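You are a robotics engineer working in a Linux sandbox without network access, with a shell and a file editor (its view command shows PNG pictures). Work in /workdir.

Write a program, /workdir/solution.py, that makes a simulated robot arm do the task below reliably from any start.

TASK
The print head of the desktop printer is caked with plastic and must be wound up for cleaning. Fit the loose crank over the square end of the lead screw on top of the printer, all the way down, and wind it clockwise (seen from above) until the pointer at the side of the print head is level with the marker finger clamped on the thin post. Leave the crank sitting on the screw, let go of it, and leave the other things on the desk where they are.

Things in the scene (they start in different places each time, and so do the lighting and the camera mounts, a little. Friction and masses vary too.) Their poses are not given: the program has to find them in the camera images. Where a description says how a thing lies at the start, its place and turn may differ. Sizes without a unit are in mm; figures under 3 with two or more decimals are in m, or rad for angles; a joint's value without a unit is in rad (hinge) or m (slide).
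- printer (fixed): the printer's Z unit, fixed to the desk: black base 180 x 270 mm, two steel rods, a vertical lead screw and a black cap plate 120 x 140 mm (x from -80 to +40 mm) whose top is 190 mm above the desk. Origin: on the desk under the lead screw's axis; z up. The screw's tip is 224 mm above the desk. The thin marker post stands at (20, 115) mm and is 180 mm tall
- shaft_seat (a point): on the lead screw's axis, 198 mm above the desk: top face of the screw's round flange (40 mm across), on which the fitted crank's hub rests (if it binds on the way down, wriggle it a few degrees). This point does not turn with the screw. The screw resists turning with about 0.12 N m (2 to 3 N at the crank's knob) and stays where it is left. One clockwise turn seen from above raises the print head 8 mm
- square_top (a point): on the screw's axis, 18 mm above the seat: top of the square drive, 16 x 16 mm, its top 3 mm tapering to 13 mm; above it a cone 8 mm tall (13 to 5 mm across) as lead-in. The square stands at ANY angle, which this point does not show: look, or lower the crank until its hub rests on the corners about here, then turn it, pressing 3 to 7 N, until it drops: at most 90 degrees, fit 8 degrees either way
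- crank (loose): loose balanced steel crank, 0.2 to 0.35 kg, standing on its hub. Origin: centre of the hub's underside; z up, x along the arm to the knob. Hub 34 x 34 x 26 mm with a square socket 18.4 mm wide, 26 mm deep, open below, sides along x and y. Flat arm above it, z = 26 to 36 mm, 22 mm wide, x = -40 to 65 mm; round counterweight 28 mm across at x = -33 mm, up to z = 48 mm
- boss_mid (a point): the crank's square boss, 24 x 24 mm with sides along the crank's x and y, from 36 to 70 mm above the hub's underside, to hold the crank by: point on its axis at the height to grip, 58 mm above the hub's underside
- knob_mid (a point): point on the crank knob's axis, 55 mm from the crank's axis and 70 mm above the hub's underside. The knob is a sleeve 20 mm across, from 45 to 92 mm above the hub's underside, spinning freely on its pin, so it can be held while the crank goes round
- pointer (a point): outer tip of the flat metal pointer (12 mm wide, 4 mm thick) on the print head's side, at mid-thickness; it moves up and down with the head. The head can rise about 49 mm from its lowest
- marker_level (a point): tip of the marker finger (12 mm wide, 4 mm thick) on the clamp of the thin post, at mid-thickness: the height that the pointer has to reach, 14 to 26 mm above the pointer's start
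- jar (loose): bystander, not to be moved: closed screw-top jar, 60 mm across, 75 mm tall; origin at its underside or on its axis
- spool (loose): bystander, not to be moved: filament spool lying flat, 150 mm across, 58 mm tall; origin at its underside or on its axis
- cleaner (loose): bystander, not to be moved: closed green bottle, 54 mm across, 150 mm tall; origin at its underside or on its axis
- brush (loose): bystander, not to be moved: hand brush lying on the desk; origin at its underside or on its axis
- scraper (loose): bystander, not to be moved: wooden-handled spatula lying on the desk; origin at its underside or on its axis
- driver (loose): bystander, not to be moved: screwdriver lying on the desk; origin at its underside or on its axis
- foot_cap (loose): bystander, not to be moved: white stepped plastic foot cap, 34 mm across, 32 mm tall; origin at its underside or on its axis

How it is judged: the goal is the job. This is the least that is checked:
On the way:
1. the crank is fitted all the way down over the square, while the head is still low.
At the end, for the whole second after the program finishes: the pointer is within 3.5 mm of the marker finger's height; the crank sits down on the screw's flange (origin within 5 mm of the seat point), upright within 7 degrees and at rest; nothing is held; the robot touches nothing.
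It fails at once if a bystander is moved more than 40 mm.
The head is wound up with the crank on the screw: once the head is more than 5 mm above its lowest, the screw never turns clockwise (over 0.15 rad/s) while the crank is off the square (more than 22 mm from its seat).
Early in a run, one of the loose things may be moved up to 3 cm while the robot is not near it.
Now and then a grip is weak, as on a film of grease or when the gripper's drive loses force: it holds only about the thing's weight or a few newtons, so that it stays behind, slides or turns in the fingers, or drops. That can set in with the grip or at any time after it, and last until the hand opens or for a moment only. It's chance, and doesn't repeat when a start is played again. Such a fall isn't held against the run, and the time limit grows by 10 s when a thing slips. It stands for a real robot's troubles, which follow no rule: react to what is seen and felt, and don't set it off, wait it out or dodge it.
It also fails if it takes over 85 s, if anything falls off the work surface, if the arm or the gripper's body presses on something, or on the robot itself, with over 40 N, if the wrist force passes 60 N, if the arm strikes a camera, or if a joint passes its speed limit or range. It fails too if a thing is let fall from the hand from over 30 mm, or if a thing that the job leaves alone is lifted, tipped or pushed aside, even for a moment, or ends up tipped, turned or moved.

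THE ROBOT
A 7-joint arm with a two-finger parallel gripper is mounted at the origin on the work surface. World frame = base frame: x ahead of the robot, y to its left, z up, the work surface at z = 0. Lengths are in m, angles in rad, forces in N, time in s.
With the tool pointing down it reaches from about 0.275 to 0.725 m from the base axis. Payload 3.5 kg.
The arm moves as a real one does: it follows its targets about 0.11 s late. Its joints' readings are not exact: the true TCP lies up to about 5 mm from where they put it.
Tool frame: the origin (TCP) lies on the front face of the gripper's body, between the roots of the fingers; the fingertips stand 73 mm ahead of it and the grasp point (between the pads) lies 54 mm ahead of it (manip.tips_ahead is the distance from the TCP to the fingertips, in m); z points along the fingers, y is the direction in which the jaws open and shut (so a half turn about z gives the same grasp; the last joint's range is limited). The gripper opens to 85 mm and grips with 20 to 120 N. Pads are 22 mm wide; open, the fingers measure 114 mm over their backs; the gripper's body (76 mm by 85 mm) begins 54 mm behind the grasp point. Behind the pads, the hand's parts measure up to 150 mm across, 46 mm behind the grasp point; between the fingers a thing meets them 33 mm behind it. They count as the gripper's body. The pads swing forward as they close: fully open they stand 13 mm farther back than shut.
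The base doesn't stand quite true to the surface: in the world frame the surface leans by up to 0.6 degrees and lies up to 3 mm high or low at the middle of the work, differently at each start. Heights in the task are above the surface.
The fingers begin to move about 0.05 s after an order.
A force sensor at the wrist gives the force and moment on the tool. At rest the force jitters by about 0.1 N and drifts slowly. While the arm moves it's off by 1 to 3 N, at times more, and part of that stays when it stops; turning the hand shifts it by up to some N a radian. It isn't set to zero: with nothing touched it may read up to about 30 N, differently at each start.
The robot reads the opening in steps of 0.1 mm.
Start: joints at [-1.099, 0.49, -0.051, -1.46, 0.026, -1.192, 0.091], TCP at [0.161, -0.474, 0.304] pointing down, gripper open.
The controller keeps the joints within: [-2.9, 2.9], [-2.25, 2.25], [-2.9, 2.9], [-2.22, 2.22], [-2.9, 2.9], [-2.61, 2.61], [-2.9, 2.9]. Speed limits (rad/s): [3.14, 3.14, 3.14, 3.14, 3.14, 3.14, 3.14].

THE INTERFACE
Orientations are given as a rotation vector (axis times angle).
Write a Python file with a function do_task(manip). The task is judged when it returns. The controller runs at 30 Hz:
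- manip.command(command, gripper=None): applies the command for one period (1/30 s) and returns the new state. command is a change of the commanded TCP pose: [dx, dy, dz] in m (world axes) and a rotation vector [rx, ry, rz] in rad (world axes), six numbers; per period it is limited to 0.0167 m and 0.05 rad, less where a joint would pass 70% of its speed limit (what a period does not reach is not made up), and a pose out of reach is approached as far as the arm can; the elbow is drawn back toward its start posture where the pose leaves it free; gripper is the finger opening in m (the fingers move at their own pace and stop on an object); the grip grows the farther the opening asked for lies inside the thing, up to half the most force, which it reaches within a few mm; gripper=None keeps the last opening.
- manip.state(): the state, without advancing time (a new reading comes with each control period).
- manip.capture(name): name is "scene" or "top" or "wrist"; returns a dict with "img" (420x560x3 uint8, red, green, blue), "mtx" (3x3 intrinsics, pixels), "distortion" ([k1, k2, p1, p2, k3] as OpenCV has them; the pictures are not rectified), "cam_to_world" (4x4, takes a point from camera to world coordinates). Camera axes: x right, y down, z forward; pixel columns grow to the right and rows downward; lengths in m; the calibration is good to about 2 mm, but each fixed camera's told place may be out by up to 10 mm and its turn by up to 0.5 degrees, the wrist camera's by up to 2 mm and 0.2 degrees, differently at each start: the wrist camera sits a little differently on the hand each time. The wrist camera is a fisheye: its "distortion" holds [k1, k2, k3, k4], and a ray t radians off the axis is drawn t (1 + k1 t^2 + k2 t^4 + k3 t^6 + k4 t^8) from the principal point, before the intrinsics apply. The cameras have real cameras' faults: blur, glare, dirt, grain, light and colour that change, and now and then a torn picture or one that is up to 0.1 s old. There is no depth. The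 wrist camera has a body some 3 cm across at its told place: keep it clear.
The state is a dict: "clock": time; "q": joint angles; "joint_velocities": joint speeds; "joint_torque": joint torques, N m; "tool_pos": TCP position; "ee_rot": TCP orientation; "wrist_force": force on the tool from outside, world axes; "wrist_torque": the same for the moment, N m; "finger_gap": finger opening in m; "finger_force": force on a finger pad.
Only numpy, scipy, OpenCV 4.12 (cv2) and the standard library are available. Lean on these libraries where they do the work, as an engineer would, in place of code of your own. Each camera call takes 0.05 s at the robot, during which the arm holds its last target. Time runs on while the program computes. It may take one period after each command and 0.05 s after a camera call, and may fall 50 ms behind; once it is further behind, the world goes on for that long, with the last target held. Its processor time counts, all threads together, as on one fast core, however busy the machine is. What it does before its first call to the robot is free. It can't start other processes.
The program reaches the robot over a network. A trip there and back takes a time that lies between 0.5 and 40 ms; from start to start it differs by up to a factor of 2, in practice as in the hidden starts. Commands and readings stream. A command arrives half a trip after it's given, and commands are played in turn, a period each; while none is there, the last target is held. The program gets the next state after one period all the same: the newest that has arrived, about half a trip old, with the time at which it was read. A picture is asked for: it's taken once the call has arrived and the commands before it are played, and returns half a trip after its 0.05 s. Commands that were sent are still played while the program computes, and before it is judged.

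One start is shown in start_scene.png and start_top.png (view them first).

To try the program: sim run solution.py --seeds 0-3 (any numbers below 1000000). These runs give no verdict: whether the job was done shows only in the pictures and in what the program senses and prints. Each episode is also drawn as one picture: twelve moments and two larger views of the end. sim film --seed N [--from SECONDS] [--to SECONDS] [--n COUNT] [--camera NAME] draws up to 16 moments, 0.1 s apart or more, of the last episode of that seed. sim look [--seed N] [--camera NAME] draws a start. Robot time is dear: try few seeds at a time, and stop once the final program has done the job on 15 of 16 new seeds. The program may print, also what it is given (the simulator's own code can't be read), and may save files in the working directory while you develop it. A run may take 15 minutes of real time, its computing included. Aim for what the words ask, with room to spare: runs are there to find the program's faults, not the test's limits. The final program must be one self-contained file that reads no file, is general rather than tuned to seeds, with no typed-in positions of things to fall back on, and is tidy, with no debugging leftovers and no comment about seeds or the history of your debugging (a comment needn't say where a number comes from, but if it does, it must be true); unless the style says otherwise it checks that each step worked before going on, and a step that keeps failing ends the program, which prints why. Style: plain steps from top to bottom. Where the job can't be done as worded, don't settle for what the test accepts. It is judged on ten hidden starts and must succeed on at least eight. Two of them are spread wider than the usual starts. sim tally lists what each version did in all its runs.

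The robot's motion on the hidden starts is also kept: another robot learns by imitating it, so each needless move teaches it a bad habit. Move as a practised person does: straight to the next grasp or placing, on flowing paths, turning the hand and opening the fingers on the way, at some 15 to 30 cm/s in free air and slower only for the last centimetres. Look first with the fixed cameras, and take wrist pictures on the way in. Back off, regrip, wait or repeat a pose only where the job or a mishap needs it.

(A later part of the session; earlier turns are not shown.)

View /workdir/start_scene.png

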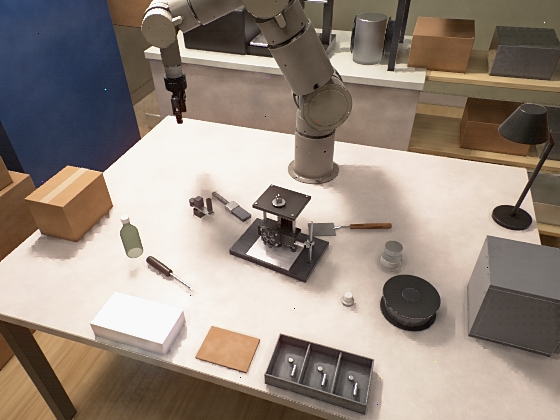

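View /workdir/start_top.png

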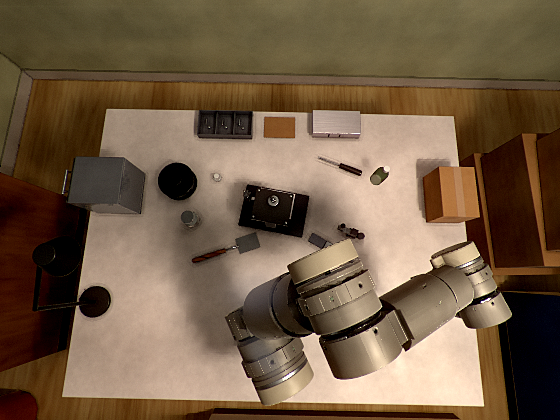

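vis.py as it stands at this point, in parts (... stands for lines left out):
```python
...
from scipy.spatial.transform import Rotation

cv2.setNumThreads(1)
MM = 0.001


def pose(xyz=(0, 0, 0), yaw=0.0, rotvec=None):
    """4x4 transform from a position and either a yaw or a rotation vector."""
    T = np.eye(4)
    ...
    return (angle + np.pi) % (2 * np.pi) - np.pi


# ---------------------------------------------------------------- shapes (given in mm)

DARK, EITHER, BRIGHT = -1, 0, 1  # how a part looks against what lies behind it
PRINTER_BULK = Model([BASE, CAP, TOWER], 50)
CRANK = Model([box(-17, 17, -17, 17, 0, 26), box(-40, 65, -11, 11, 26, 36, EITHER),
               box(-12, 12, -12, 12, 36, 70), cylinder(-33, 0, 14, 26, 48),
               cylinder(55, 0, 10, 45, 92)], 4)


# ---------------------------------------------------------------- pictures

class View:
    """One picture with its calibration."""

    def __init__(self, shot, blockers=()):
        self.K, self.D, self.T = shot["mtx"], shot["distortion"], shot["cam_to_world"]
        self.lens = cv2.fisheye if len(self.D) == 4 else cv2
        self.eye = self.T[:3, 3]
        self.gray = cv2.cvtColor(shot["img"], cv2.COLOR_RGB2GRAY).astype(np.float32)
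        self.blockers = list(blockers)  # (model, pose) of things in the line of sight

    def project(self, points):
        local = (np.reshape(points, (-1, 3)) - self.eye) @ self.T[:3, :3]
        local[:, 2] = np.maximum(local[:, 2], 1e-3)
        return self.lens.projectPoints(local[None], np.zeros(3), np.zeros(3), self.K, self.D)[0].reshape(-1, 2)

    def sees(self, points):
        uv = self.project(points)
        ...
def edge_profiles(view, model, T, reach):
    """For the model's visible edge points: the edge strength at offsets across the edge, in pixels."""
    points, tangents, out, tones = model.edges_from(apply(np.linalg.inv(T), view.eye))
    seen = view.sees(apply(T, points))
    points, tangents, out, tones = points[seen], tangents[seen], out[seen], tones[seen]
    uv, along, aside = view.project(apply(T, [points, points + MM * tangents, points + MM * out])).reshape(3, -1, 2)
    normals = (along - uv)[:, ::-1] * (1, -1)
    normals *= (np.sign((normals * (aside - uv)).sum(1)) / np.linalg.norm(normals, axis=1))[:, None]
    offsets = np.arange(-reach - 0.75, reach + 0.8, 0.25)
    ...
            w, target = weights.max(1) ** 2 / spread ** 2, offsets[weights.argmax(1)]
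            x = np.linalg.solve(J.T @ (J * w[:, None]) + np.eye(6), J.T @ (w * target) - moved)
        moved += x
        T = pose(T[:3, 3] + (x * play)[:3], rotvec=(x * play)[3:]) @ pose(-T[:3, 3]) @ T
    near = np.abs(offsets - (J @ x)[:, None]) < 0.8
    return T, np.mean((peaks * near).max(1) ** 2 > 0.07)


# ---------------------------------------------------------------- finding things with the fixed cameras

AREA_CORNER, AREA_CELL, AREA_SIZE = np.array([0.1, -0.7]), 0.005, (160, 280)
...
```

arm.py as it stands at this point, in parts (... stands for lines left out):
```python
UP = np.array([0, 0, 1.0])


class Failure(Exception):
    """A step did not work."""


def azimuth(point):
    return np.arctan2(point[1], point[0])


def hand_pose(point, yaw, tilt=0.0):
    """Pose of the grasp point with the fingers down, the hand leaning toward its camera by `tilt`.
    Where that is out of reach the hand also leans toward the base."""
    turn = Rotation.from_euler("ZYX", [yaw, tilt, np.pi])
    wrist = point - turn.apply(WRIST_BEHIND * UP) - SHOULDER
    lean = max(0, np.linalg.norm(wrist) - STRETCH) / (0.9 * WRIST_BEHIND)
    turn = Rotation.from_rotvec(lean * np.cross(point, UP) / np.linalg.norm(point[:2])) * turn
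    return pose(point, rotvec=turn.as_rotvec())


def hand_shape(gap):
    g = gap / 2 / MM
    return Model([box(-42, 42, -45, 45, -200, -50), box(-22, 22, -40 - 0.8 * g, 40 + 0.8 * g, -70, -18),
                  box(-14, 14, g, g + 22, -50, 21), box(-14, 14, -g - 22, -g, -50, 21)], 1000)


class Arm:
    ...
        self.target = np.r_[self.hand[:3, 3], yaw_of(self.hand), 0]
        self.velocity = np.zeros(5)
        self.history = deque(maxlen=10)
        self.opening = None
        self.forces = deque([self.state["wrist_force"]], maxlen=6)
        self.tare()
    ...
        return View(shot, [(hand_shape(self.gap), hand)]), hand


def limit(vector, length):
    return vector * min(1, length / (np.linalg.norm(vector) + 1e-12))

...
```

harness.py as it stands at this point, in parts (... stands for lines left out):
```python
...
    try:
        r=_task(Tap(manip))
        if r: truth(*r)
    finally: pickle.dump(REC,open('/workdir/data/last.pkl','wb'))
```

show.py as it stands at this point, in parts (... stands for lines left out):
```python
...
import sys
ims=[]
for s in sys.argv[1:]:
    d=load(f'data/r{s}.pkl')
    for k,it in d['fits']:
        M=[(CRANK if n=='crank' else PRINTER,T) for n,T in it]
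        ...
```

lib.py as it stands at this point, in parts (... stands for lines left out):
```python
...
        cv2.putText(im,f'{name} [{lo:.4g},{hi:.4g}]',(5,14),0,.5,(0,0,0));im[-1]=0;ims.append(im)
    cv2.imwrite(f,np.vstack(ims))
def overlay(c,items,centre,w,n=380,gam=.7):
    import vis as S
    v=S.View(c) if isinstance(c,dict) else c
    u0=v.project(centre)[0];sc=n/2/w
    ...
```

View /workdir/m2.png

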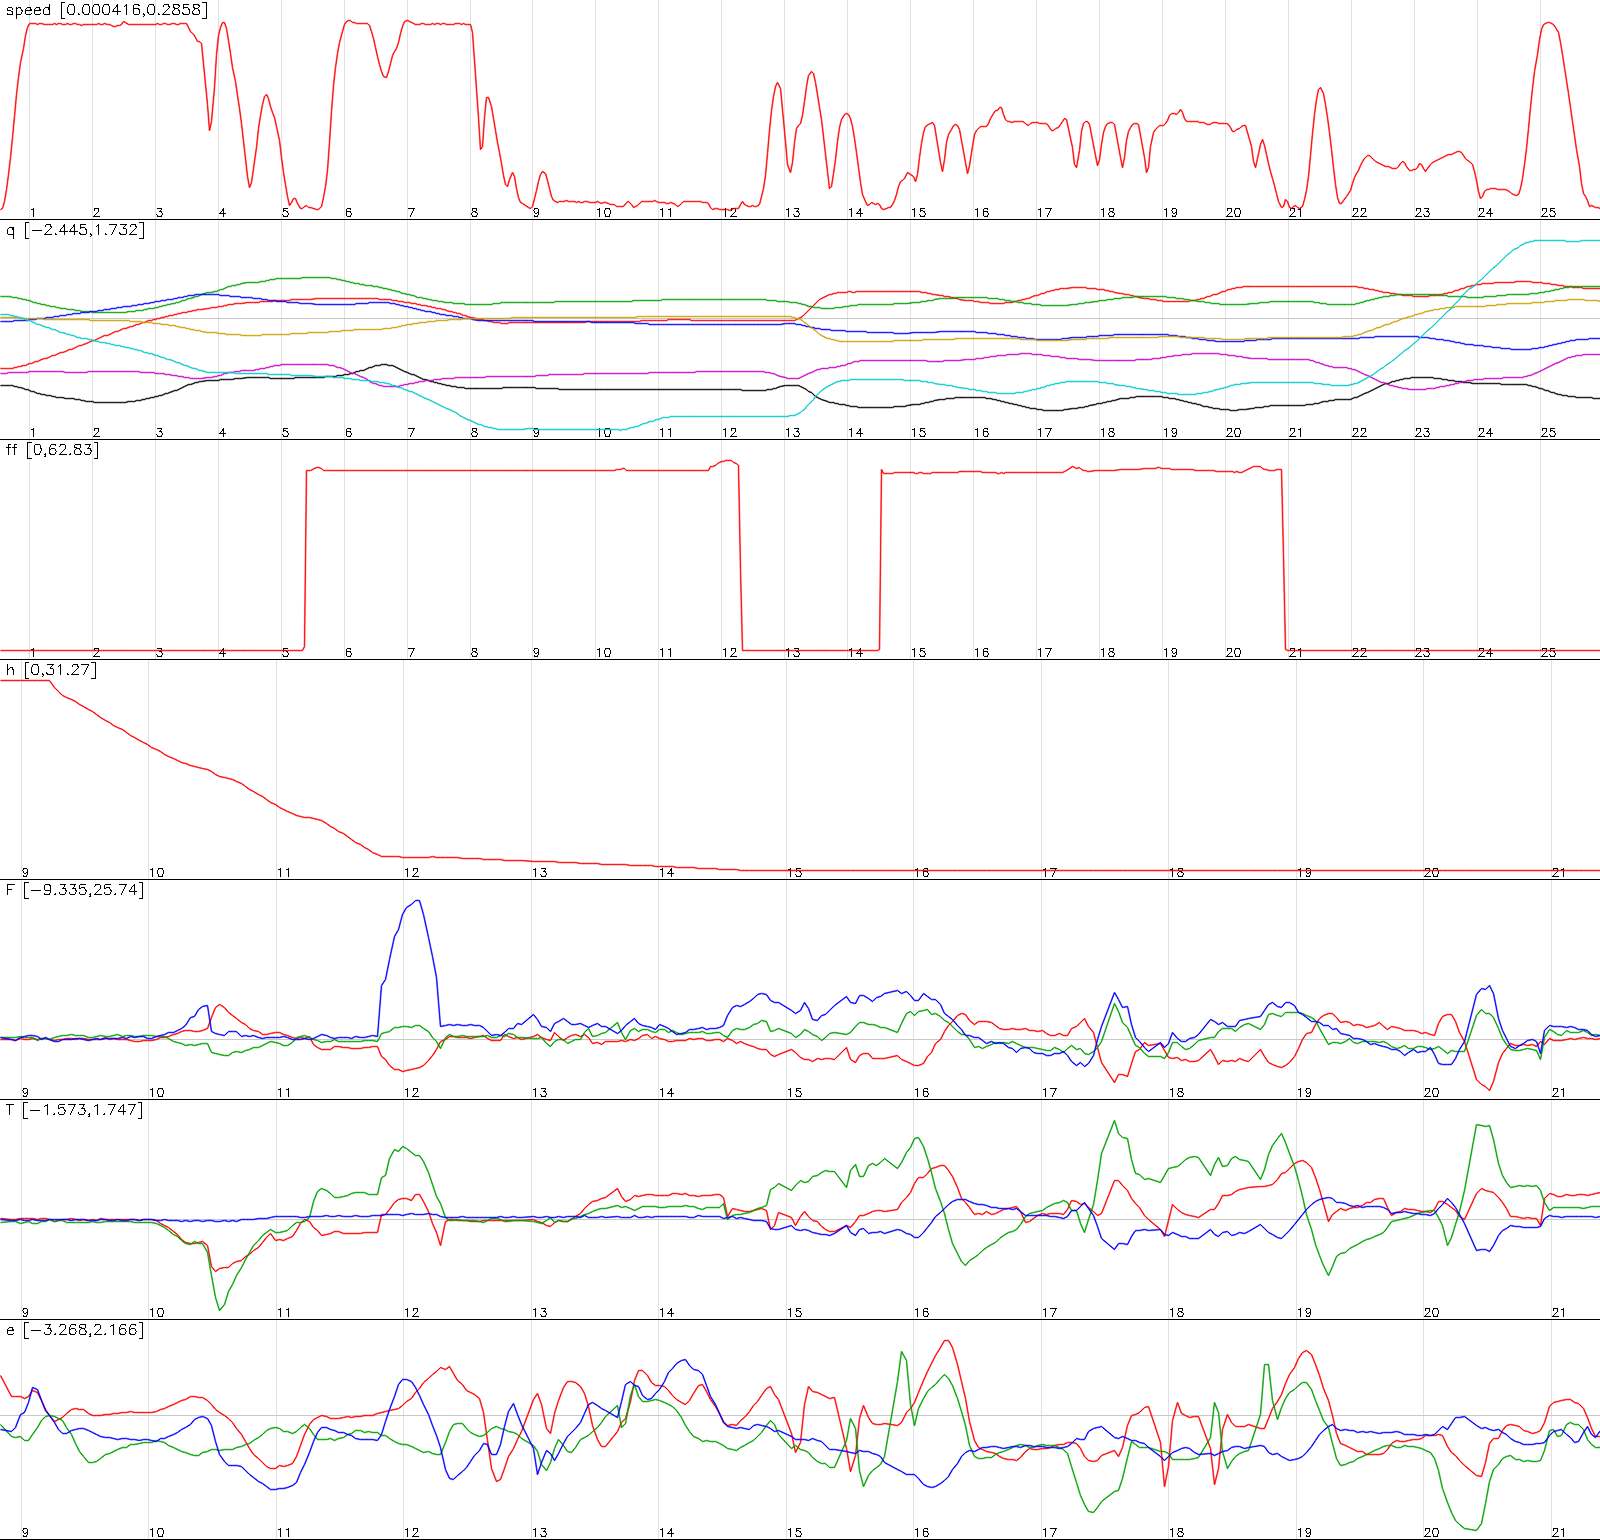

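```bash
cd /workdir; python3 - <<'E'
v=open('vis.py').read();a=open('arm.py').read()
v=v[:v.index('# ---------------------------------------------------------------- finding things')]
head='''"""Fit the crank on the printer's lead screw and wind the print head up to the marker.

Things are found by matching simple solid models to the pictures: first by their dark
outlines, then by their edges. The crank is put on by feel. The gap between pointer and
marker is measured with the wrist camera while the crank goes round.
"""
from collections import deque

'''
v=head+v
v=v.replace('''def pose(xyz''','''class Failure(Exception):
    """A step did not work."""


def pose(xyz''',1).replace("MM = 0.001\n","MM = 0.001\nUP = np.array([0, 0, 1.0])\n")
v=v.replace('''# ---------------------------------------------------------------- shapes''','''def azimuth(point):
    return np.arctan2(point[1], point[0])


def limit(vector, length):
    return vector * min(1, length / (np.linalg.norm(vector) + 1e-12))


def nudged(T, change):
    """T shifted and turned about its own origin, along the world axes."""
    return pose(T[:3, 3] + change[:3], rotvec=change[3:]) @ pose(-T[:3, 3]) @ T


def difference(A, B):
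    """The shift and the turn that take B to A."""
    return np.r_[A[:3, 3] - B[:3, 3], Rotation.from_matrix(A[:3, :3] @ B[:3, :3].T).as_rotvec()]


# ---------------------------------------------------------------- shapes''')
v=v.replace("T = pose(T[:3, 3] + (x * play)[:3], rotvec=(x * play)[3:]) @ pose(-T[:3, 3]) @ T","T = nudged(T, x * play)")
v=v.replace("        self.eye = self.T[:3, 3]\n","").replace("    def project(self","    @property\n    def eye(self):\n        return self.T[:3, 3]\n\n    def project(self")
v=v.replace('''               cylinder(55, 0, 10, 45, 92)], 4)
''','''               cylinder(55, 0, 10, 45, 92)], 4)
# These two slide up and down; their origins are at the mid-thickness of pointer and marker finger.
POINTER = Model([box(14, 26, 68, 95.6, -2, 2, BRIGHT)], 2)
MARKER = Model([box(26, 38, 101, 115, -2, 2, EITHER), box(26, 44, 111, 119, -4, 4, EITHER),
                cylinder(20, 115, 11, -5.3, 5.3, BRIGHT)], 2, [cylinder(20, 115, 4, -60, 80)])

SEAT, CORNERS, TIP = 0.198, 0.215, 0.224  # heights on the screw
BOSS_GRIP, KNOB_GRIP, KNOB_RADIUS = 0.058, 0.076, 0.055
BOSS_WIDTH, KNOB_WIDTH = 0.024, 0.020
RISE_PER_RAD = 0.008 / (2 * np.pi)
''')
v=v.replace('''    seen = view.sees(apply(T, points))
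''','''    seen = view.sees(apply(T, points))
    if seen.sum() < 4:
        raise Failure("the thing looked for is out of sight")
''').replace('''        return self.lens.projectPoints(local[None], np.zeros(3), np.zeros(3), self.K, self.D)[0].reshape(-1, 2)
''','''        return self.lens.projectPoints(local[None], np.zeros(3), np.zeros(3), self.K, self.D)[0].reshape(-1, 2)
''')
v+='''def best_of(view, model, poses):
    """The pose at which the picture shows the model's edges most strongly."""
    return max(poses, key=lambda T: np.sqrt(edge_profiles(view, model, T, 1)[4].max(1)).mean())


# ---------------------------------------------------------------- finding things

AREA_CORNER, AREA_CELL, AREA_SIZE = np.array([0.1, -0.7]), 0.005, (160, 280)
ALL_ROUND = np.radians(np.arange(0, 360, 10))
ON_DESK = (0.01, 0.01, 0.004, 0.005, 0.005, 0.1)  # play of a thing that stands on the desk


def dark_spots(views, z, inner, outer, count, avoid=()):
    """Places within reach, at height z, where the views show a dark thing about `inner` across."""
    heat = 0
    for view in views:
        dark = darkness(view.on_plane(np.r_[AREA_CORNER, z], AREA_CELL, AREA_SIZE), int(2 * outer / AREA_CELL))
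        middle, around = (cv2.blur(dark, (int(size / AREA_CELL) | 1,) * 2) for size in (inner, outer))
        heat = heat + middle - around
    xy = AREA_CORNER + AREA_CELL * np.indices(AREA_SIZE).T
    distance = np.linalg.norm(xy, axis=2)
    heat[(distance < 0.25) | (distance > 0.78)] = -9
    for outline in avoid:
        fill_hull(heat, (outline[:, :2] - AREA_CORNER) / AREA_CELL, -9)
    spots = []
    for _ in range(count):
        column, row = cv2.minMaxLoc(heat)[3]
        spots.append(np.r_[xy[row, column], 0])
        cv2.circle(heat, (column, row), int(1.1 * inner / AREA_CELL), -9, -1)
    return spots


def find_printer(views):
    """The printer in the fixed cameras, whose told places are shifted to agree on it."""
    matches = [match_outline(views, PRINTER_BULK, spot, 0.09, 0.009, ALL_ROUND, slack=3)
               for spot in dark_spots(views, 0.03, 0.23, 0.42, 2)]
    rough = max(matches, key=lambda match: match[1])[0]
    yaws = yaw_of(rough) + np.radians([-8, -4, 0, 4, 8])
    fits = [fit_edges(view, PRINTER, match_outline([view], PRINTER_BULK, rough[:3, 3], 0.036, 0.004, yaws)[0],
                      ON_DESK, (3, 2)) for view in views]
    best, share = max(fits, key=lambda fit: fit[1])
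    if share < 0.6:
        raise Failure("the printer is not found")
    place = np.mean([T[:3, 3] for T, _ in fits], 0)
    for view, (T, _) in zip(views, fits):
        view.T = pose(place - T[:3, 3]) @ view.T
    return pose(place * (1, 1, 0), yaw_of(best))


def find_crank(views, printer):
    """The crank in the fixed cameras."""
    found = []
    for spot in dark_spots(views, 0.045, 0.045, 0.11, 6, [apply(printer, BASE.low)]):
        T, score = match_outline(views, CRANK, spot, 0.036, 0.003, ALL_ROUND[::2], slack=3)
        fits = [fit_edges(view, CRANK, T, (0.006, 0.006, 0.001, 0.002, 0.002, 0.15), (2.5, 1.5)) for view in views]
        found.append((score + sum(share for _, share in fits), max(fits, key=lambda fit: fit[1])[0]))
    score, crank = max(found, key=lambda candidate: candidate[0])
    if score < 1.6:
        raise Failure("the crank is not found")
    return crank


def sight_crank(view, crank, span, turn):
    """The crank in a wrist picture, within `span` and `turn` degrees of where it is expected."""
    yaws = yaw_of(crank) + np.radians(np.arange(-turn, turn + 1, 10))
    T, _ = match_outline([view], CRANK, crank[:3, 3], span, 0.0025, yaws)
    T, _ = match_outline([view], CRANK, T[:3, 3], 0.01, 0.002, yaw_of(T) + np.radians([-5, 0, 5]))
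    T, share = fit_edges(view, CRANK, T, ON_DESK, (4, 2))
    if share < 0.5:
        raise Failure("the wrist camera does not see the crank where expected")
    return T


def sight_printer(view, printer, span):
    """The printer in a wrist picture, within `span` of where it is expected."""
    play = (0.01, 0.01, 0.005, 0.01, 0.01, 0.02)
    starts = [printer, match_outline([view], PRINTER_BULK, printer[:3, 3], span, 0.003, [yaw_of(printer)])[0]]
    T, share = max((fit_edges(view, PRINTER, T, play, (6, 3, 2)) for T in starts), key=lambda fit: fit[1])
    if share < 0.5:
        raise Failure("the wrist camera does not see the printer where expected")
    return T


def sight_held_crank(view, hand, held):
    """The crank's pose in the hand, allowing for its having slid along the fingers."""
    T = best_of(view, CRANK, [hand @ pose(slide * UP) @ held for slide in np.arange(-0.012, 0.028, 0.004)])
    T, share = fit_edges(view, CRANK, T, (0.003, 0.003, 0.004, 0.03, 0.03, 0.02), (4, 2))
    if share < 0.45:
        T = hand @ held
    view.blockers.append((CRANK, T))
    return np.linalg.inv(hand) @ T


def sight_crank_on_screw(view, printer, yaws):
    """The crank on the screw at about one of the yaws, and its height above the seat."""
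    seen = sight_printer(view, printer, 0.015)
    T = best_of(view, CRANK, [pose(apply(seen, z * UP), yaw) for z in (SEAT, CORNERS) for yaw in yaws])
    T, share = fit_edges(view, CRANK, T, (0.002, 0.002, 0.005, 0.03, 0.03, 0.1), (4, 2))
    if share < 0.45:
        raise Failure("the crank is not seen on the screw")
    T = np.linalg.inv(seen) @ T
    return printer @ T, T[2, 3] - SEAT


class Gauge:
    """Pools what the wrist pictures tell of the marker's height and the pointer's height before winding."""

    HEIGHTS = np.arange(0.06, 0.125, 0.00025)

    def __init__(self):
        self.pointer, self.marker, self.pictures = 0, 0, 0

    def add(self, view, printer, rise):
        seen = sight_printer(view, printer, 0.02)
        view.blockers.append((Model([CAP], 1000), seen))
        pointer = self.evidence(view, POINTER, seen, self.HEIGHTS + rise)
        marker = self.evidence(view, MARKER, seen, self.HEIGHTS)
        self.pointer, self.marker, self.pictures = self.pointer + pointer, self.marker + marker, self.pictures + 1

    @staticmethod
    def evidence(view, model, printer, heights):
        """Edge strength along the model's outline at each of the heights."""
        T = printer @ pose(heights.mean() * UP)
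        points, uv, normals, offsets, strength = edge_profiles(view, model, T, 16)
        lifts = (heights - heights.mean())[:, None, None] * UP
        across = ((view.project(apply(T, points + lifts)).reshape(len(heights), -1, 2) - uv) * normals).sum(2)
        return np.mean([np.interp(at, offsets, np.sqrt(row)) for at, row in zip(across.T, strength)], 0)

    def gap(self):
        """How far the pointer had to rise; the middle of the stated range until a picture tells."""
        if not self.pictures:
            return 0.020
        gaps = self.HEIGHTS - self.HEIGHTS[:, None]
        scores = np.where((gaps > 0.010) & (gaps < 0.029), self.marker + self.pointer[:, None], 0)
        return gaps.flat[scores.argmax()]


# ---------------------------------------------------------------- the arm

DT, LAG = 1 / 30, 0.115
GRASP_AHEAD = 0.054
SHOULDER, WRIST_BEHIND, STRETCH = 0.345 * UP, 0.342, 0.735  # the wrist lies behind the grasp point
SPEED, ACCELERATION, LEVER = 0.28, 0.8, 0.2  # a turn of 1 rad counts as a move of LEVER
BUMP = 22  # newtons


'''
a=a[a.index('def hand_pose'):a.index('def limit(')]
i=a.index('    def move(');j=a.index('    def look(')
a=a[:i]+'''    def move(self, point, yaw=None, tilt=None, speed=SPEED, near=0.0005, holding=None):
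        """Head for a pose; returns `near` it, still moving, so that the next move blends in."""
        def size(change):
            return max(np.linalg.norm(change[:3]), LEVER * np.linalg.norm(change[3:]), 1e-9)

        goal = np.r_[point, self.target[3] if yaw is None else yaw, self.target[4] if tilt is None else tilt]
        allowed = max(BUMP, np.linalg.norm(self.force) + 10)
        while (distance := size(goal - self.target)) > near:
            pace = min(speed, np.sqrt(1.4 * ACCELERATION * distance), 12 * distance)
            change = (goal - self.target) * pace / distance - self.velocity
            self.step(self.velocity + change * min(1, ACCELERATION * DT / size(change)))
            self.make_up()
            if np.linalg.norm(self.force) > allowed:
                self.back_off()
                raise Failure("the hand ran into something")
            if holding:
                self.check_hold(holding)

    def back_off(self):
        """Retrace the last quarter of a second."""
        velocity = -self.velocity
        for _ in range(8):
            self.step(velocity)
        self.wait(0.1)

    def rise_to(self, z, **how):
        self.move([*self.target[:2], max(z, self.target[2])], **how)

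    def wait(self, seconds):
        for _ in range(round(seconds / DT)):
            self.step(np.zeros(5))

    def grip(self, width):
        """Close on something of this width."""
        self.opening = width - 0.014
        for _ in range(30):
            self.wait(DT)
            if self.state["finger_force"] > 40 or self.gap < width - 0.008:
                break
        self.wait(0.1)
        if abs(self.gap - width) > 0.004:
            raise Failure(f"the fingers closed to {self.gap / MM:.0f} mm, not {width / MM:.0f} mm")

    def holds(self, width):
        return self.gap > width - 0.006 and self.opening < width

    def check_hold(self, width):
        if not self.holds(width):
            raise Failure("the crank slipped out of the fingers")

    def release(self, opening):
        self.opening = opening
        for _ in range(30):
            self.wait(DT)
            if self.gap > opening - 0.01:
                return
        raise Failure("the fingers do not open")

'''+a[j:]
t='''# ---------------------------------------------------------------- the steps of the job

TRIES = 4
CLEAR = 0.31  # height of the grasp point at which hand and crank pass over everything
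WIND_TILT, WIND_RATE, LOOK_RATE = 0.5, 2.8, 1.3  # rad, rad/s, rad/s


def retry(step, tries=TRIES):
    for _ in range(tries - 1):
        try:
            return step()
        except Failure as why:
            print(f"{why}; trying again")
    return step()


def survey(manip):
    """Find printer and crank with the fixed cameras."""
    views = [View(manip.capture(name)) for name in ("top", "scene")]
    printer = find_printer(views)
    return printer, find_crank(views, printer)


def winding_yaw(printer):
    """A yaw that puts the camera behind the marker post and leans the hand toward the base."""
    side = azimuth(printer[:3, 3])
    return side + np.clip(wrap(yaw_of(printer) + 2.4 - side), 2.05, 2.7)


def boss_yaw(crank, prefer):
    """The yaw nearest `prefer` that sets the jaws across the crank's arm, within the last joint's range."""
    yaw = prefer + wrap(2 * (yaw_of(crank) - prefer)) / 2
    turn = yaw - azimuth(crank[:3, 3])
    return yaw - np.pi * np.sign(turn) * (abs(turn) > 2.75)


def go_to_crank(arm, printer, crank):
    """Bring the open hand above the crank, over the printer if that is in the way."""
    place, here = crank[:3, 3], arm.target[:3]
    yaw = boss_yaw(crank, azimuth(place) + 1.0)
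    arm.opening = 0.056
    way = np.linspace(here, place, 20)
    if np.linalg.norm((way - printer[:3, 3])[:, :2], axis=1).min() < 0.22:
        middle = way[10, :2] * max(1, 0.38 / np.linalg.norm(way[10, :2]))
        arm.move([*middle, 0.29], (arm.target[3] + yaw) / 2, 0, near=0.15)
        arm.move([*place[:2], max(0.27, place[2] + 0.19)], yaw, 0, near=0.09)
    arm.move(place + 0.19 * UP, yaw, 0, near=0.04)


def pick_up(arm, crank):
    """Come down on the boss, looking on the way, and grip it. Gives the crank's pose in the hand."""
    if crank[2, 3] < 0.1:
        level = crank[2, 3]
        crank = retry(lambda: sight_crank(arm.look()[0], crank, 0.065, 40), 2)
        crank[2, 3] = level
    arm.move(crank[:3, 3] + 0.122 * UP, boss_yaw(crank, arm.target[3]), near=0.002)
    if crank[2, 3] < 0.1:
        crank = retry(lambda: sight_crank(arm.look()[0], crank, 0.025, 0), 2)
    arm.move(apply(crank, BOSS_GRIP * UP), boss_yaw(crank, arm.target[3]), speed=0.15)
    arm.grip(BOSS_WIDTH)
    held = np.linalg.inv(arm.hand) @ crank
    return pose([held[0, 3], 0, held[2, 3]], rotvec=(np.pi, 0, 0)) @ pose(yaw=np.pi * (held[0, 0] < 0))


def carry_to_screw(arm, printer, held):
    """Bring the hub just above the screw's tip. Gives the printer's pose and the crank's in the hand."""
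    yaw = min(winding_yaw(printer) + 0.2, azimuth(printer[:3, 3]) + 2.6)

    def hub_to(z, **how):
        slant = np.arcsin(held[0, 2])
        tilt = -slant if abs(slant) > 0.05 else 0
        hub = apply(printer, z * UP)
        turned = hand_pose(hub + BOSS_GRIP * UP, yaw, tilt)[:3, :3]
        arm.move(hub - turned @ held[:3, 3], yaw, tilt, holding=BOSS_WIDTH, **how)

    def look(span):
        view, hand = arm.look()
        seen = sight_held_crank(view, hand, held)
        return sight_printer(view, printer, span), seen

    arm.rise_to(CLEAR, near=0.18, holding=BOSS_WIDTH)
    arm.rise_to(CLEAR, yaw=(3 * arm.target[3] + yaw) / 4, near=0.07, holding=BOSS_WIDTH)
    hub_to(TIP + 0.024, near=0.09)
    printer, held = retry(lambda: look(0.045))
    hub_to(TIP + 0.014)
    arm.wait(0.1)
    printer, held = retry(lambda: look(0.03))
    arm.tare()
    hub_to(TIP + 0.004, speed=0.06, near=0.002)
    return printer, held


def work_onto_square(arm, printer, held):
    """Lower the crank by feel, giving way sideways and turning it while it rests on the corners."""
    start_yaw, direction, blocked, pressed = arm.target[3], -1, False, 0
    for tick in range(round(13 / DT)):
        height = apply(np.linalg.inv(printer) @ arm.hand, held[:3, 3])[2] - SEAT
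        force = arm.force
        on_square = height < 0.011
        press = 10 if on_square else 5
        pressed = pressed + 1 if force[2] > 0.7 * press else 0
        if pressed > 3 and height < 0.005:
            return arm.hand @ held
        blocked = not on_square and (blocked or pressed > 1)
        if start_yaw - arm.target[3] > 1.8:
            direction = 1
        if arm.target[3] - start_yaw > 0.2:
            break
        if blocked:
            turn = 0.6 * direction
        else:
            turn = 0.6 * np.cos(2 * np.pi * tick * DT / 0.6) if pressed > 3 else 0
        fastest = np.interp(height, (0.002, 0.006, 0.02, 0.026), (0.007, 0.015, 0.015, 0.03))
        sink = 0.0007 * (press - force[2]) + fastest * np.clip(1 - force[2] / (press - 2), 0, 1)
        aside = limit(0.001 * (force[:2] - limit(force[:2], 1.0 + 2 * abs(start_yaw - arm.target[3]))), 0.012)
        arm.step([*aside, -min(sink, fastest), turn, 0])
        arm.check_hold(BOSS_WIDTH)
    raise Failure("the crank does not go down over the square")


def let_go_and_look(arm, printer, yaws):
    """Open, lift the fingers clear of the knob and see how the crank sits on the screw."""
    arm.release(0.046)
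    arm.rise_to(printer[2, 3] + SEAT + 0.13, near=0.008)
    return retry(lambda: sight_crank_on_screw(arm.look()[0], printer, yaws), 2)


def find_lost_crank(arm, printer):
    """After a mishap: look for the crank on the screw, under the hand, and then on the whole desk."""
    raise Failure("lost")


def fit_crank(arm, printer, crank):
    """Put the crank all the way down on the screw. Gives the printer's pose and the crank's."""
    for attempt in range(TRIES):
        try:
            if not arm.holds(BOSS_WIDTH):
                if attempt:
                    crank = find_lost_crank(arm, printer)
                go_to_crank(arm, printer, crank)
                held = pick_up(arm, crank)
            printer, held = carry_to_screw(arm, printer, held)
            felt = work_onto_square(arm, printer, held)
            crank, height = let_go_and_look(arm, printer, yaw_of(felt) + np.radians(np.arange(-20, 21, 5)))
            if height < 0.008:
                return printer, pose(crank[:3, 3], yaw_of(crank))
            raise Failure("the crank is not down on the flange")
        except Failure as why:
            if attempt == TRIES - 1:
                raise
            print(f"{why}; trying again")


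class Winder:
    """Takes the knob round, keeping count of the crank's angle across regrips."""

    def __init__(self, arm, printer, crank):
        self.arm, self.printer, self.gauge = arm, printer, Gauge()
        self.centre, self.yaw = crank[:3, 3].copy(), winding_yaw(printer)
        self.start = self.angle = yaw_of(crank)
        self.lookout = max(ALL_ROUND, key=self.view_of_marker)

    def knob(self, angle):
        return self.centre + (KNOB_RADIUS * np.cos(angle), KNOB_RADIUS * np.sin(angle), KNOB_GRIP)

    def view_of_marker(self, angle):
        """The camera should be far behind the post, in line with the pointer's tip."""
        x, y, _ = (np.linalg.inv(self.printer) @ hand_pose(self.knob(angle), self.yaw, WIND_TILT) @ self.arm.mount)[:3, 3]
        return -x - 2 * abs(y - 0.098)

    def take_knob(self):
        knob = self.knob(self.angle)
        self.arm.move(knob + 0.048 * UP, self.yaw, WIND_TILT, near=0.006)
        self.arm.move(knob, speed=0.15)
        self.arm.wait(0.1)
        self.arm.tare()
        self.arm.grip(KNOB_WIDTH)

    def measure(self):
        view, hand = self.arm.look()
        angle = self.angle + wrap(azimuth(hand[:3, 3] - self.centre) - self.angle)
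        try:
            self.gauge.add(view, self.printer, (self.start - angle) * RISE_PER_RAD)
        except Failure as why:
            print(f"{why}; picture left out")

    def wind(self):
        """Go round until the pointer has risen by the gap, easing off for two pictures a turn."""
        arm, rate, gap, last_look = self.arm, 0.0, self.gauge.gap(), np.inf
        while abs(left := self.angle - (self.start - gap / RISE_PER_RAD)) > 0.01:
            ahead = abs(wrap(self.angle - self.lookout)) if self.gauge.pictures < 4 else np.pi
            pace = min(np.interp(ahead, (0.4, 1.0), (LOOK_RATE, WIND_RATE)), np.sqrt(8 * abs(left)), 12 * abs(left))
            rate += np.clip(np.sign(left) * pace - rate, -6 * DT, 6 * DT)
            self.angle -= rate * DT
            # Give way along the radius and keep a light load on the flange.
            outward = (arm.hand[:3, 3] - self.centre) * (1, 1, 0) / KNOB_RADIUS
            radial, vertical = arm.force @ outward, arm.force[2]
            self.centre += 0.0005 * DT * (outward * (radial - np.clip(radial, -2, 2))
                                          + UP * (vertical - np.clip(vertical, 2, 5)))
            arm.step(np.r_[(self.knob(self.angle) - arm.target[:3]) / DT, 0, 0])
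            arm.check_hold(KNOB_WIDTH)
            if np.linalg.norm(arm.force) > 35:
                raise Failure("the crank jams")
            if ahead < 0.25 and abs(last_look - self.angle) > 0.25:
                self.measure()
                gap, last_look = self.gauge.gap(), self.angle
        arm.wait(0.1)
        if not self.gauge.pictures:
            raise Failure("pointer and marker are not seen")

    def let_go(self, spread):
        """Release the knob and see where the crank stands, within `spread` degrees of the count."""
        yaws = self.angle + np.radians(np.arange(-spread, spread + 1, 6))
        crank, height = let_go_and_look(self.arm, self.printer, yaws)
        self.angle += wrap(yaw_of(crank) - self.angle)
        if height > 0.008:
            raise Failure("the crank has come off the flange")

    def shortfall(self):
        return self.gauge.gap() - (self.start - self.angle) * RISE_PER_RAD


def wind_up(arm, printer, crank):
    """Wind until the pointer is level with the marker, and let go."""
    winder = Winder(arm, printer, crank)
    for _ in range(TRIES):
        try:
            winder.take_knob()
            winder.wind()
        except Failure as why:
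            print(f"{why}; letting go to look")
            winder.let_go(90)
            continue
        winder.let_go(30)
        if abs(winder.shortfall()) < 0.001:
            return winder.gauge.gap()
    raise Failure("winding keeps failing")


def do_task(manip):
    try:
        arm = Arm(manip)
        printer, crank = retry(lambda: survey(manip))
        printer, crank = fit_crank(arm, printer, crank)
        gap = wind_up(arm, printer, crank)
        print(f"done: the head is wound up by {gap / MM:.1f} mm")
    except Failure as why:
        print(f"stopped: {why}")
'''
a=a.replace("self.opening = None","self.opening = self.gap")
open('solution.py','w').write(v+a+t)
E
cat > harness.py <<'E'

import pickle, os, time, sys
np.set_printoptions(precision=4,suppress=True,linewidth=170)
REC=dict(log=[],caps=[],fits=[],wind=[],truth=[],marks=[]); G={}
FAULT=None; TRUTH=True
#CONFIG
class Tap:
    def __init__(s,m): s.m=m; s.tips_ahead=m.tips_ahead
    def state(s): return s.m.state()
    def command(s,c,g=None):
        if FAULT: g=FAULT(s.m.state(),g)
        r=s.m.command(c,g); REC['log'].append((r,np.array(c),g)); return r
    def capture(s,n):
        c=s.m.capture(n); c['name']=n; c['clock']=s.m.state()['clock']; REC['caps'].append(c); return c
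def clock(): return REC['log'][-1][0]['clock'] if REC['log'] else 0
_fe=fit_edges
def fit_edges(v,m,T,p,r):
    T,q=_fe(v,m,T,p,r)
    if v.lens is not cv2: REC['fits'].append((len(REC['caps'])-1,'crank' if m is CRANK else 'printer',T,q))
    return T,q
def traced(name):
    f=globals()[name]
    def g(*a,**k):
        REC['marks'].append((name,clock(),len(REC['log']))); G['step']=name; G['t']=clock()
        if isinstance(a[0],Arm): G['arm']=a[0]
        r=f(*a,**k); G[name]=r; return r
    globals()[name]=g
for n in 'survey go_to_crank pick_up carry_to_screw work_onto_square let_go_and_look find_lost_crank fit_crank wind_up'.split(): traced(n)
_add=Gauge.add
def add(s,v,P,rise):
    REC['wind'].append((len(REC['caps'])-1,P,rise));_add(s,v,P,rise);G.setdefault('gaps',[]).append(round(s.gap()*1e3,1).item())
Gauge.add=add
def truth(arm,printer):
    a=yaw_of(printer);P=lambda *p:apply(printer,np.array(p))
    arm.opening=0
    arm.move(P(-.12,.18,.32),a+1,0,near=.02); arm.move(P(-.12,.18,.3),a-1.2,0,near=.02); arm.move(P(-.12,.18,.115),a-1.3); arm.wait(.3)
    v=arm.look()[0]; REC['truth'].append((len(REC['caps'])-1,printer))
    T=max((_fe(v,PRINTER,printer@pose([x,y,0]),(.005,.005,.005,.01,.01,.01),(8,4,2,2)) for x in(-.005,0,.005) for y in(-.005,0,.005)),key=lambda f:f[1])[0]
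    H=np.arange(.085,.115,.00025);p,m=(H[Gauge.evidence(v,M,T,H).argmax()]*1e3 for M in(POINTER,MARKER))
    print(f'CLOSE-UP pointer {p:.1f} marker {m:.1f} error {p-m:+.1f}')
_task=do_task
def do_task(manip):
    try:
        _task(Tap(manip))
        print(' '.join(f'{n[:9]}@{t:.1f}' for n,t,_ in REC['marks']),f'end@{clock():.1f}')
        best={}
        for k,n,T,q in REC['fits']: best[k,n]=max(q,best.get((k,n),0))
        print('shares',' '.join(f'{n[0]}{q:.2f}' for (k,n),q in best.items()),'gaps',G.get('gaps'))
        if 'work_onto_square' in G:
            P=G['carry_to_screw'][0];print('printer',P[:3,3],round(yaw_of(P),2),'felt',(np.linalg.inv(P)@G['work_onto_square'])[:3,3]*1e3,'held',G['carry_to_screw'][1][:3,[0,3]].T.ravel())
        REC['n']=len(REC['log'])
        if TRUTH and 'wind_up' in G: truth(G['arm'],G['fit_crank'][0])
    finally: pickle.dump(REC,open('/workdir/data/last.pkl','wb'))
E
cat > run.sh <<'E'
python3 -c "
import os
open('dev.py','w').write(open('solution.py').read()+open('harness.py').read().replace('#CONFIG',os.environ.get('CFG','')))"
for s in "$@"; do sim run dev.py --seeds $s | grep -v -e '^1 run' -e printed: | sed 's/(forces.*limit)//'; mv data/last.pkl data/r$s.pkl; done
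E
cat > show.py <<'E'
from lib import *
from solution import *
import sys
ims=[]
for s in sys.argv[1:]:
    d=load(f'data/r{s}.pkl');by={}
    for k,n,T,q in d['fits']:
        if q>=by.setdefault(k,{}).get(n,(0,0))[1]: by[k][n]=(T,q)
    for k,it in by.items():
        M=[(CRANK if n=='crank' else PRINTER,T) for n,(T,q) in sorted(it.items())];c='crank' in it
        im=overlay(d['caps'][k],M,apply(M[0][1],[0,0,.04 if c else .15]),95,300)
        cv2.putText(im,f"{s} t{d['caps'][k]['clock']:.1f} "+' '.join(f'{q:.2f}' for n,(T,q) in sorted(it.items())),(3,14),0,.5,(255,0,0),2);ims.append(im)
mont(ims,6)
L=d['log'][:d.get('n')];t=np.array([l[0]['clock'] for l in L]);g=lambda k:np.array([l[0][k] for l in L])
p=g('tool_pos');gp=p+Ro.from_rotvec(g('ee_rot')).apply([0,0,.054])
plot([('speed',t,np.linalg.norm(np.gradient(gp,t,axis=0),axis=1)),('q',t,g('q')),('ff,gap',t,np.c_[g('finger_force'),g('finger_gap')*1e3]),('z',t,np.clip(gp[:,2],.24,.33)),('F',t,g('wrist_force')-g('wrist_force')[0])],'m2.png',1900,250)
E
sed -i 's/import vis as S/import solution as S/' lib.py
bash run.sh 3 5 7; python3 show.py 3 5 7
```

View /workdir/m.png

View /workdir/m2.png

```text
seed 3: ran (5.08 s, 0.36 s of it while the program computed)
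  peaks : {'wrist_N': 2.45, 'joint_speed': 0.22}
    the wrist camera does not see the crank where expected; trying again
    the wrist camera does not see the crank where expected; trying again
    lost; trying again
    lost; trying again
    stopped: lost
    survey@0.0 fit_crank@0.0 go_to_cra@0.0 pick_up@3.6 find_lost@3.6 find_lost@3.6 find_lost@3.6 end@3.6
    shares c0.41 c0.46 gaps None
seed 3 drawn, picture: /workdir/pics/film_23_3.png
seed 5: ran (25.8 s, 0.48 s of it while the program computed)
  peaks : {'wrist_N': 15.21, 'joint_speed': 0.44}
    done: the head is wound up by 19.8 mm
    survey@0.0 fit_crank@0.0 go_to_cra@0.0 pick_up@2.2 carry_to_@3.9 work_onto@7.4 let_go_an@9.8 wind_up@10.4 let_go_an@19.4 end@20.0
    shares c0.56 c0.81 c0.63 p0.56 c0.71 p0.86 p0.71 c0.75 p0.70 p0.70 p0.71 p0.70 p0.66 c0.74 gaps [19.8, 19.8, 19.5, 19.8]
    printer [ 0.5816  0.1481 -0.0004] -0.18 felt [  1.7544  -1.5303 200.2476] held [-0.9999 -0.0033 -0.0113 -0.0019  0.0012  0.066 ]
    CLOSE-UP pointer 98.5 marker 98.8 error -0.2
seed 5 drawn, picture: /workdir/pics/film_24_5.png
seed 7: ran (22.97 s, 0.52 s of it while the program computed)
  peaks : {'wrist_N': 14.64, 'joint_speed': 0.43}
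    done: the head is wound up by 13.3 mm
    survey@0.0 fit_crank@0.0 go_to_cra@0.0 pick_up@2.1 carry_to_@3.7 work_onto@6.3 let_go_an@8.8 wind_up@9.5 let_go_an@16.6 end@17.2
    shares c0.59 c0.83 c0.65 p0.73 c0.66 p0.85 p0.73 c0.66 p0.71 p0.70 p0.71 p0.66 p0.72 c0.70 gaps [13.3, 13.5, 13.3, 13.3]
    printer [ 0.6171 -0.0544  0.0023] -0.23 felt [  1.0046  -1.555  197.5759] held [-1.     -0.0013 -0.0048  0.0009  0.      0.0587]
    CLOSE-UP pointer 93.3 marker 95.3 error -2.0
seed 7 drawn, picture: /workdir/pics/film_25_7.png
```

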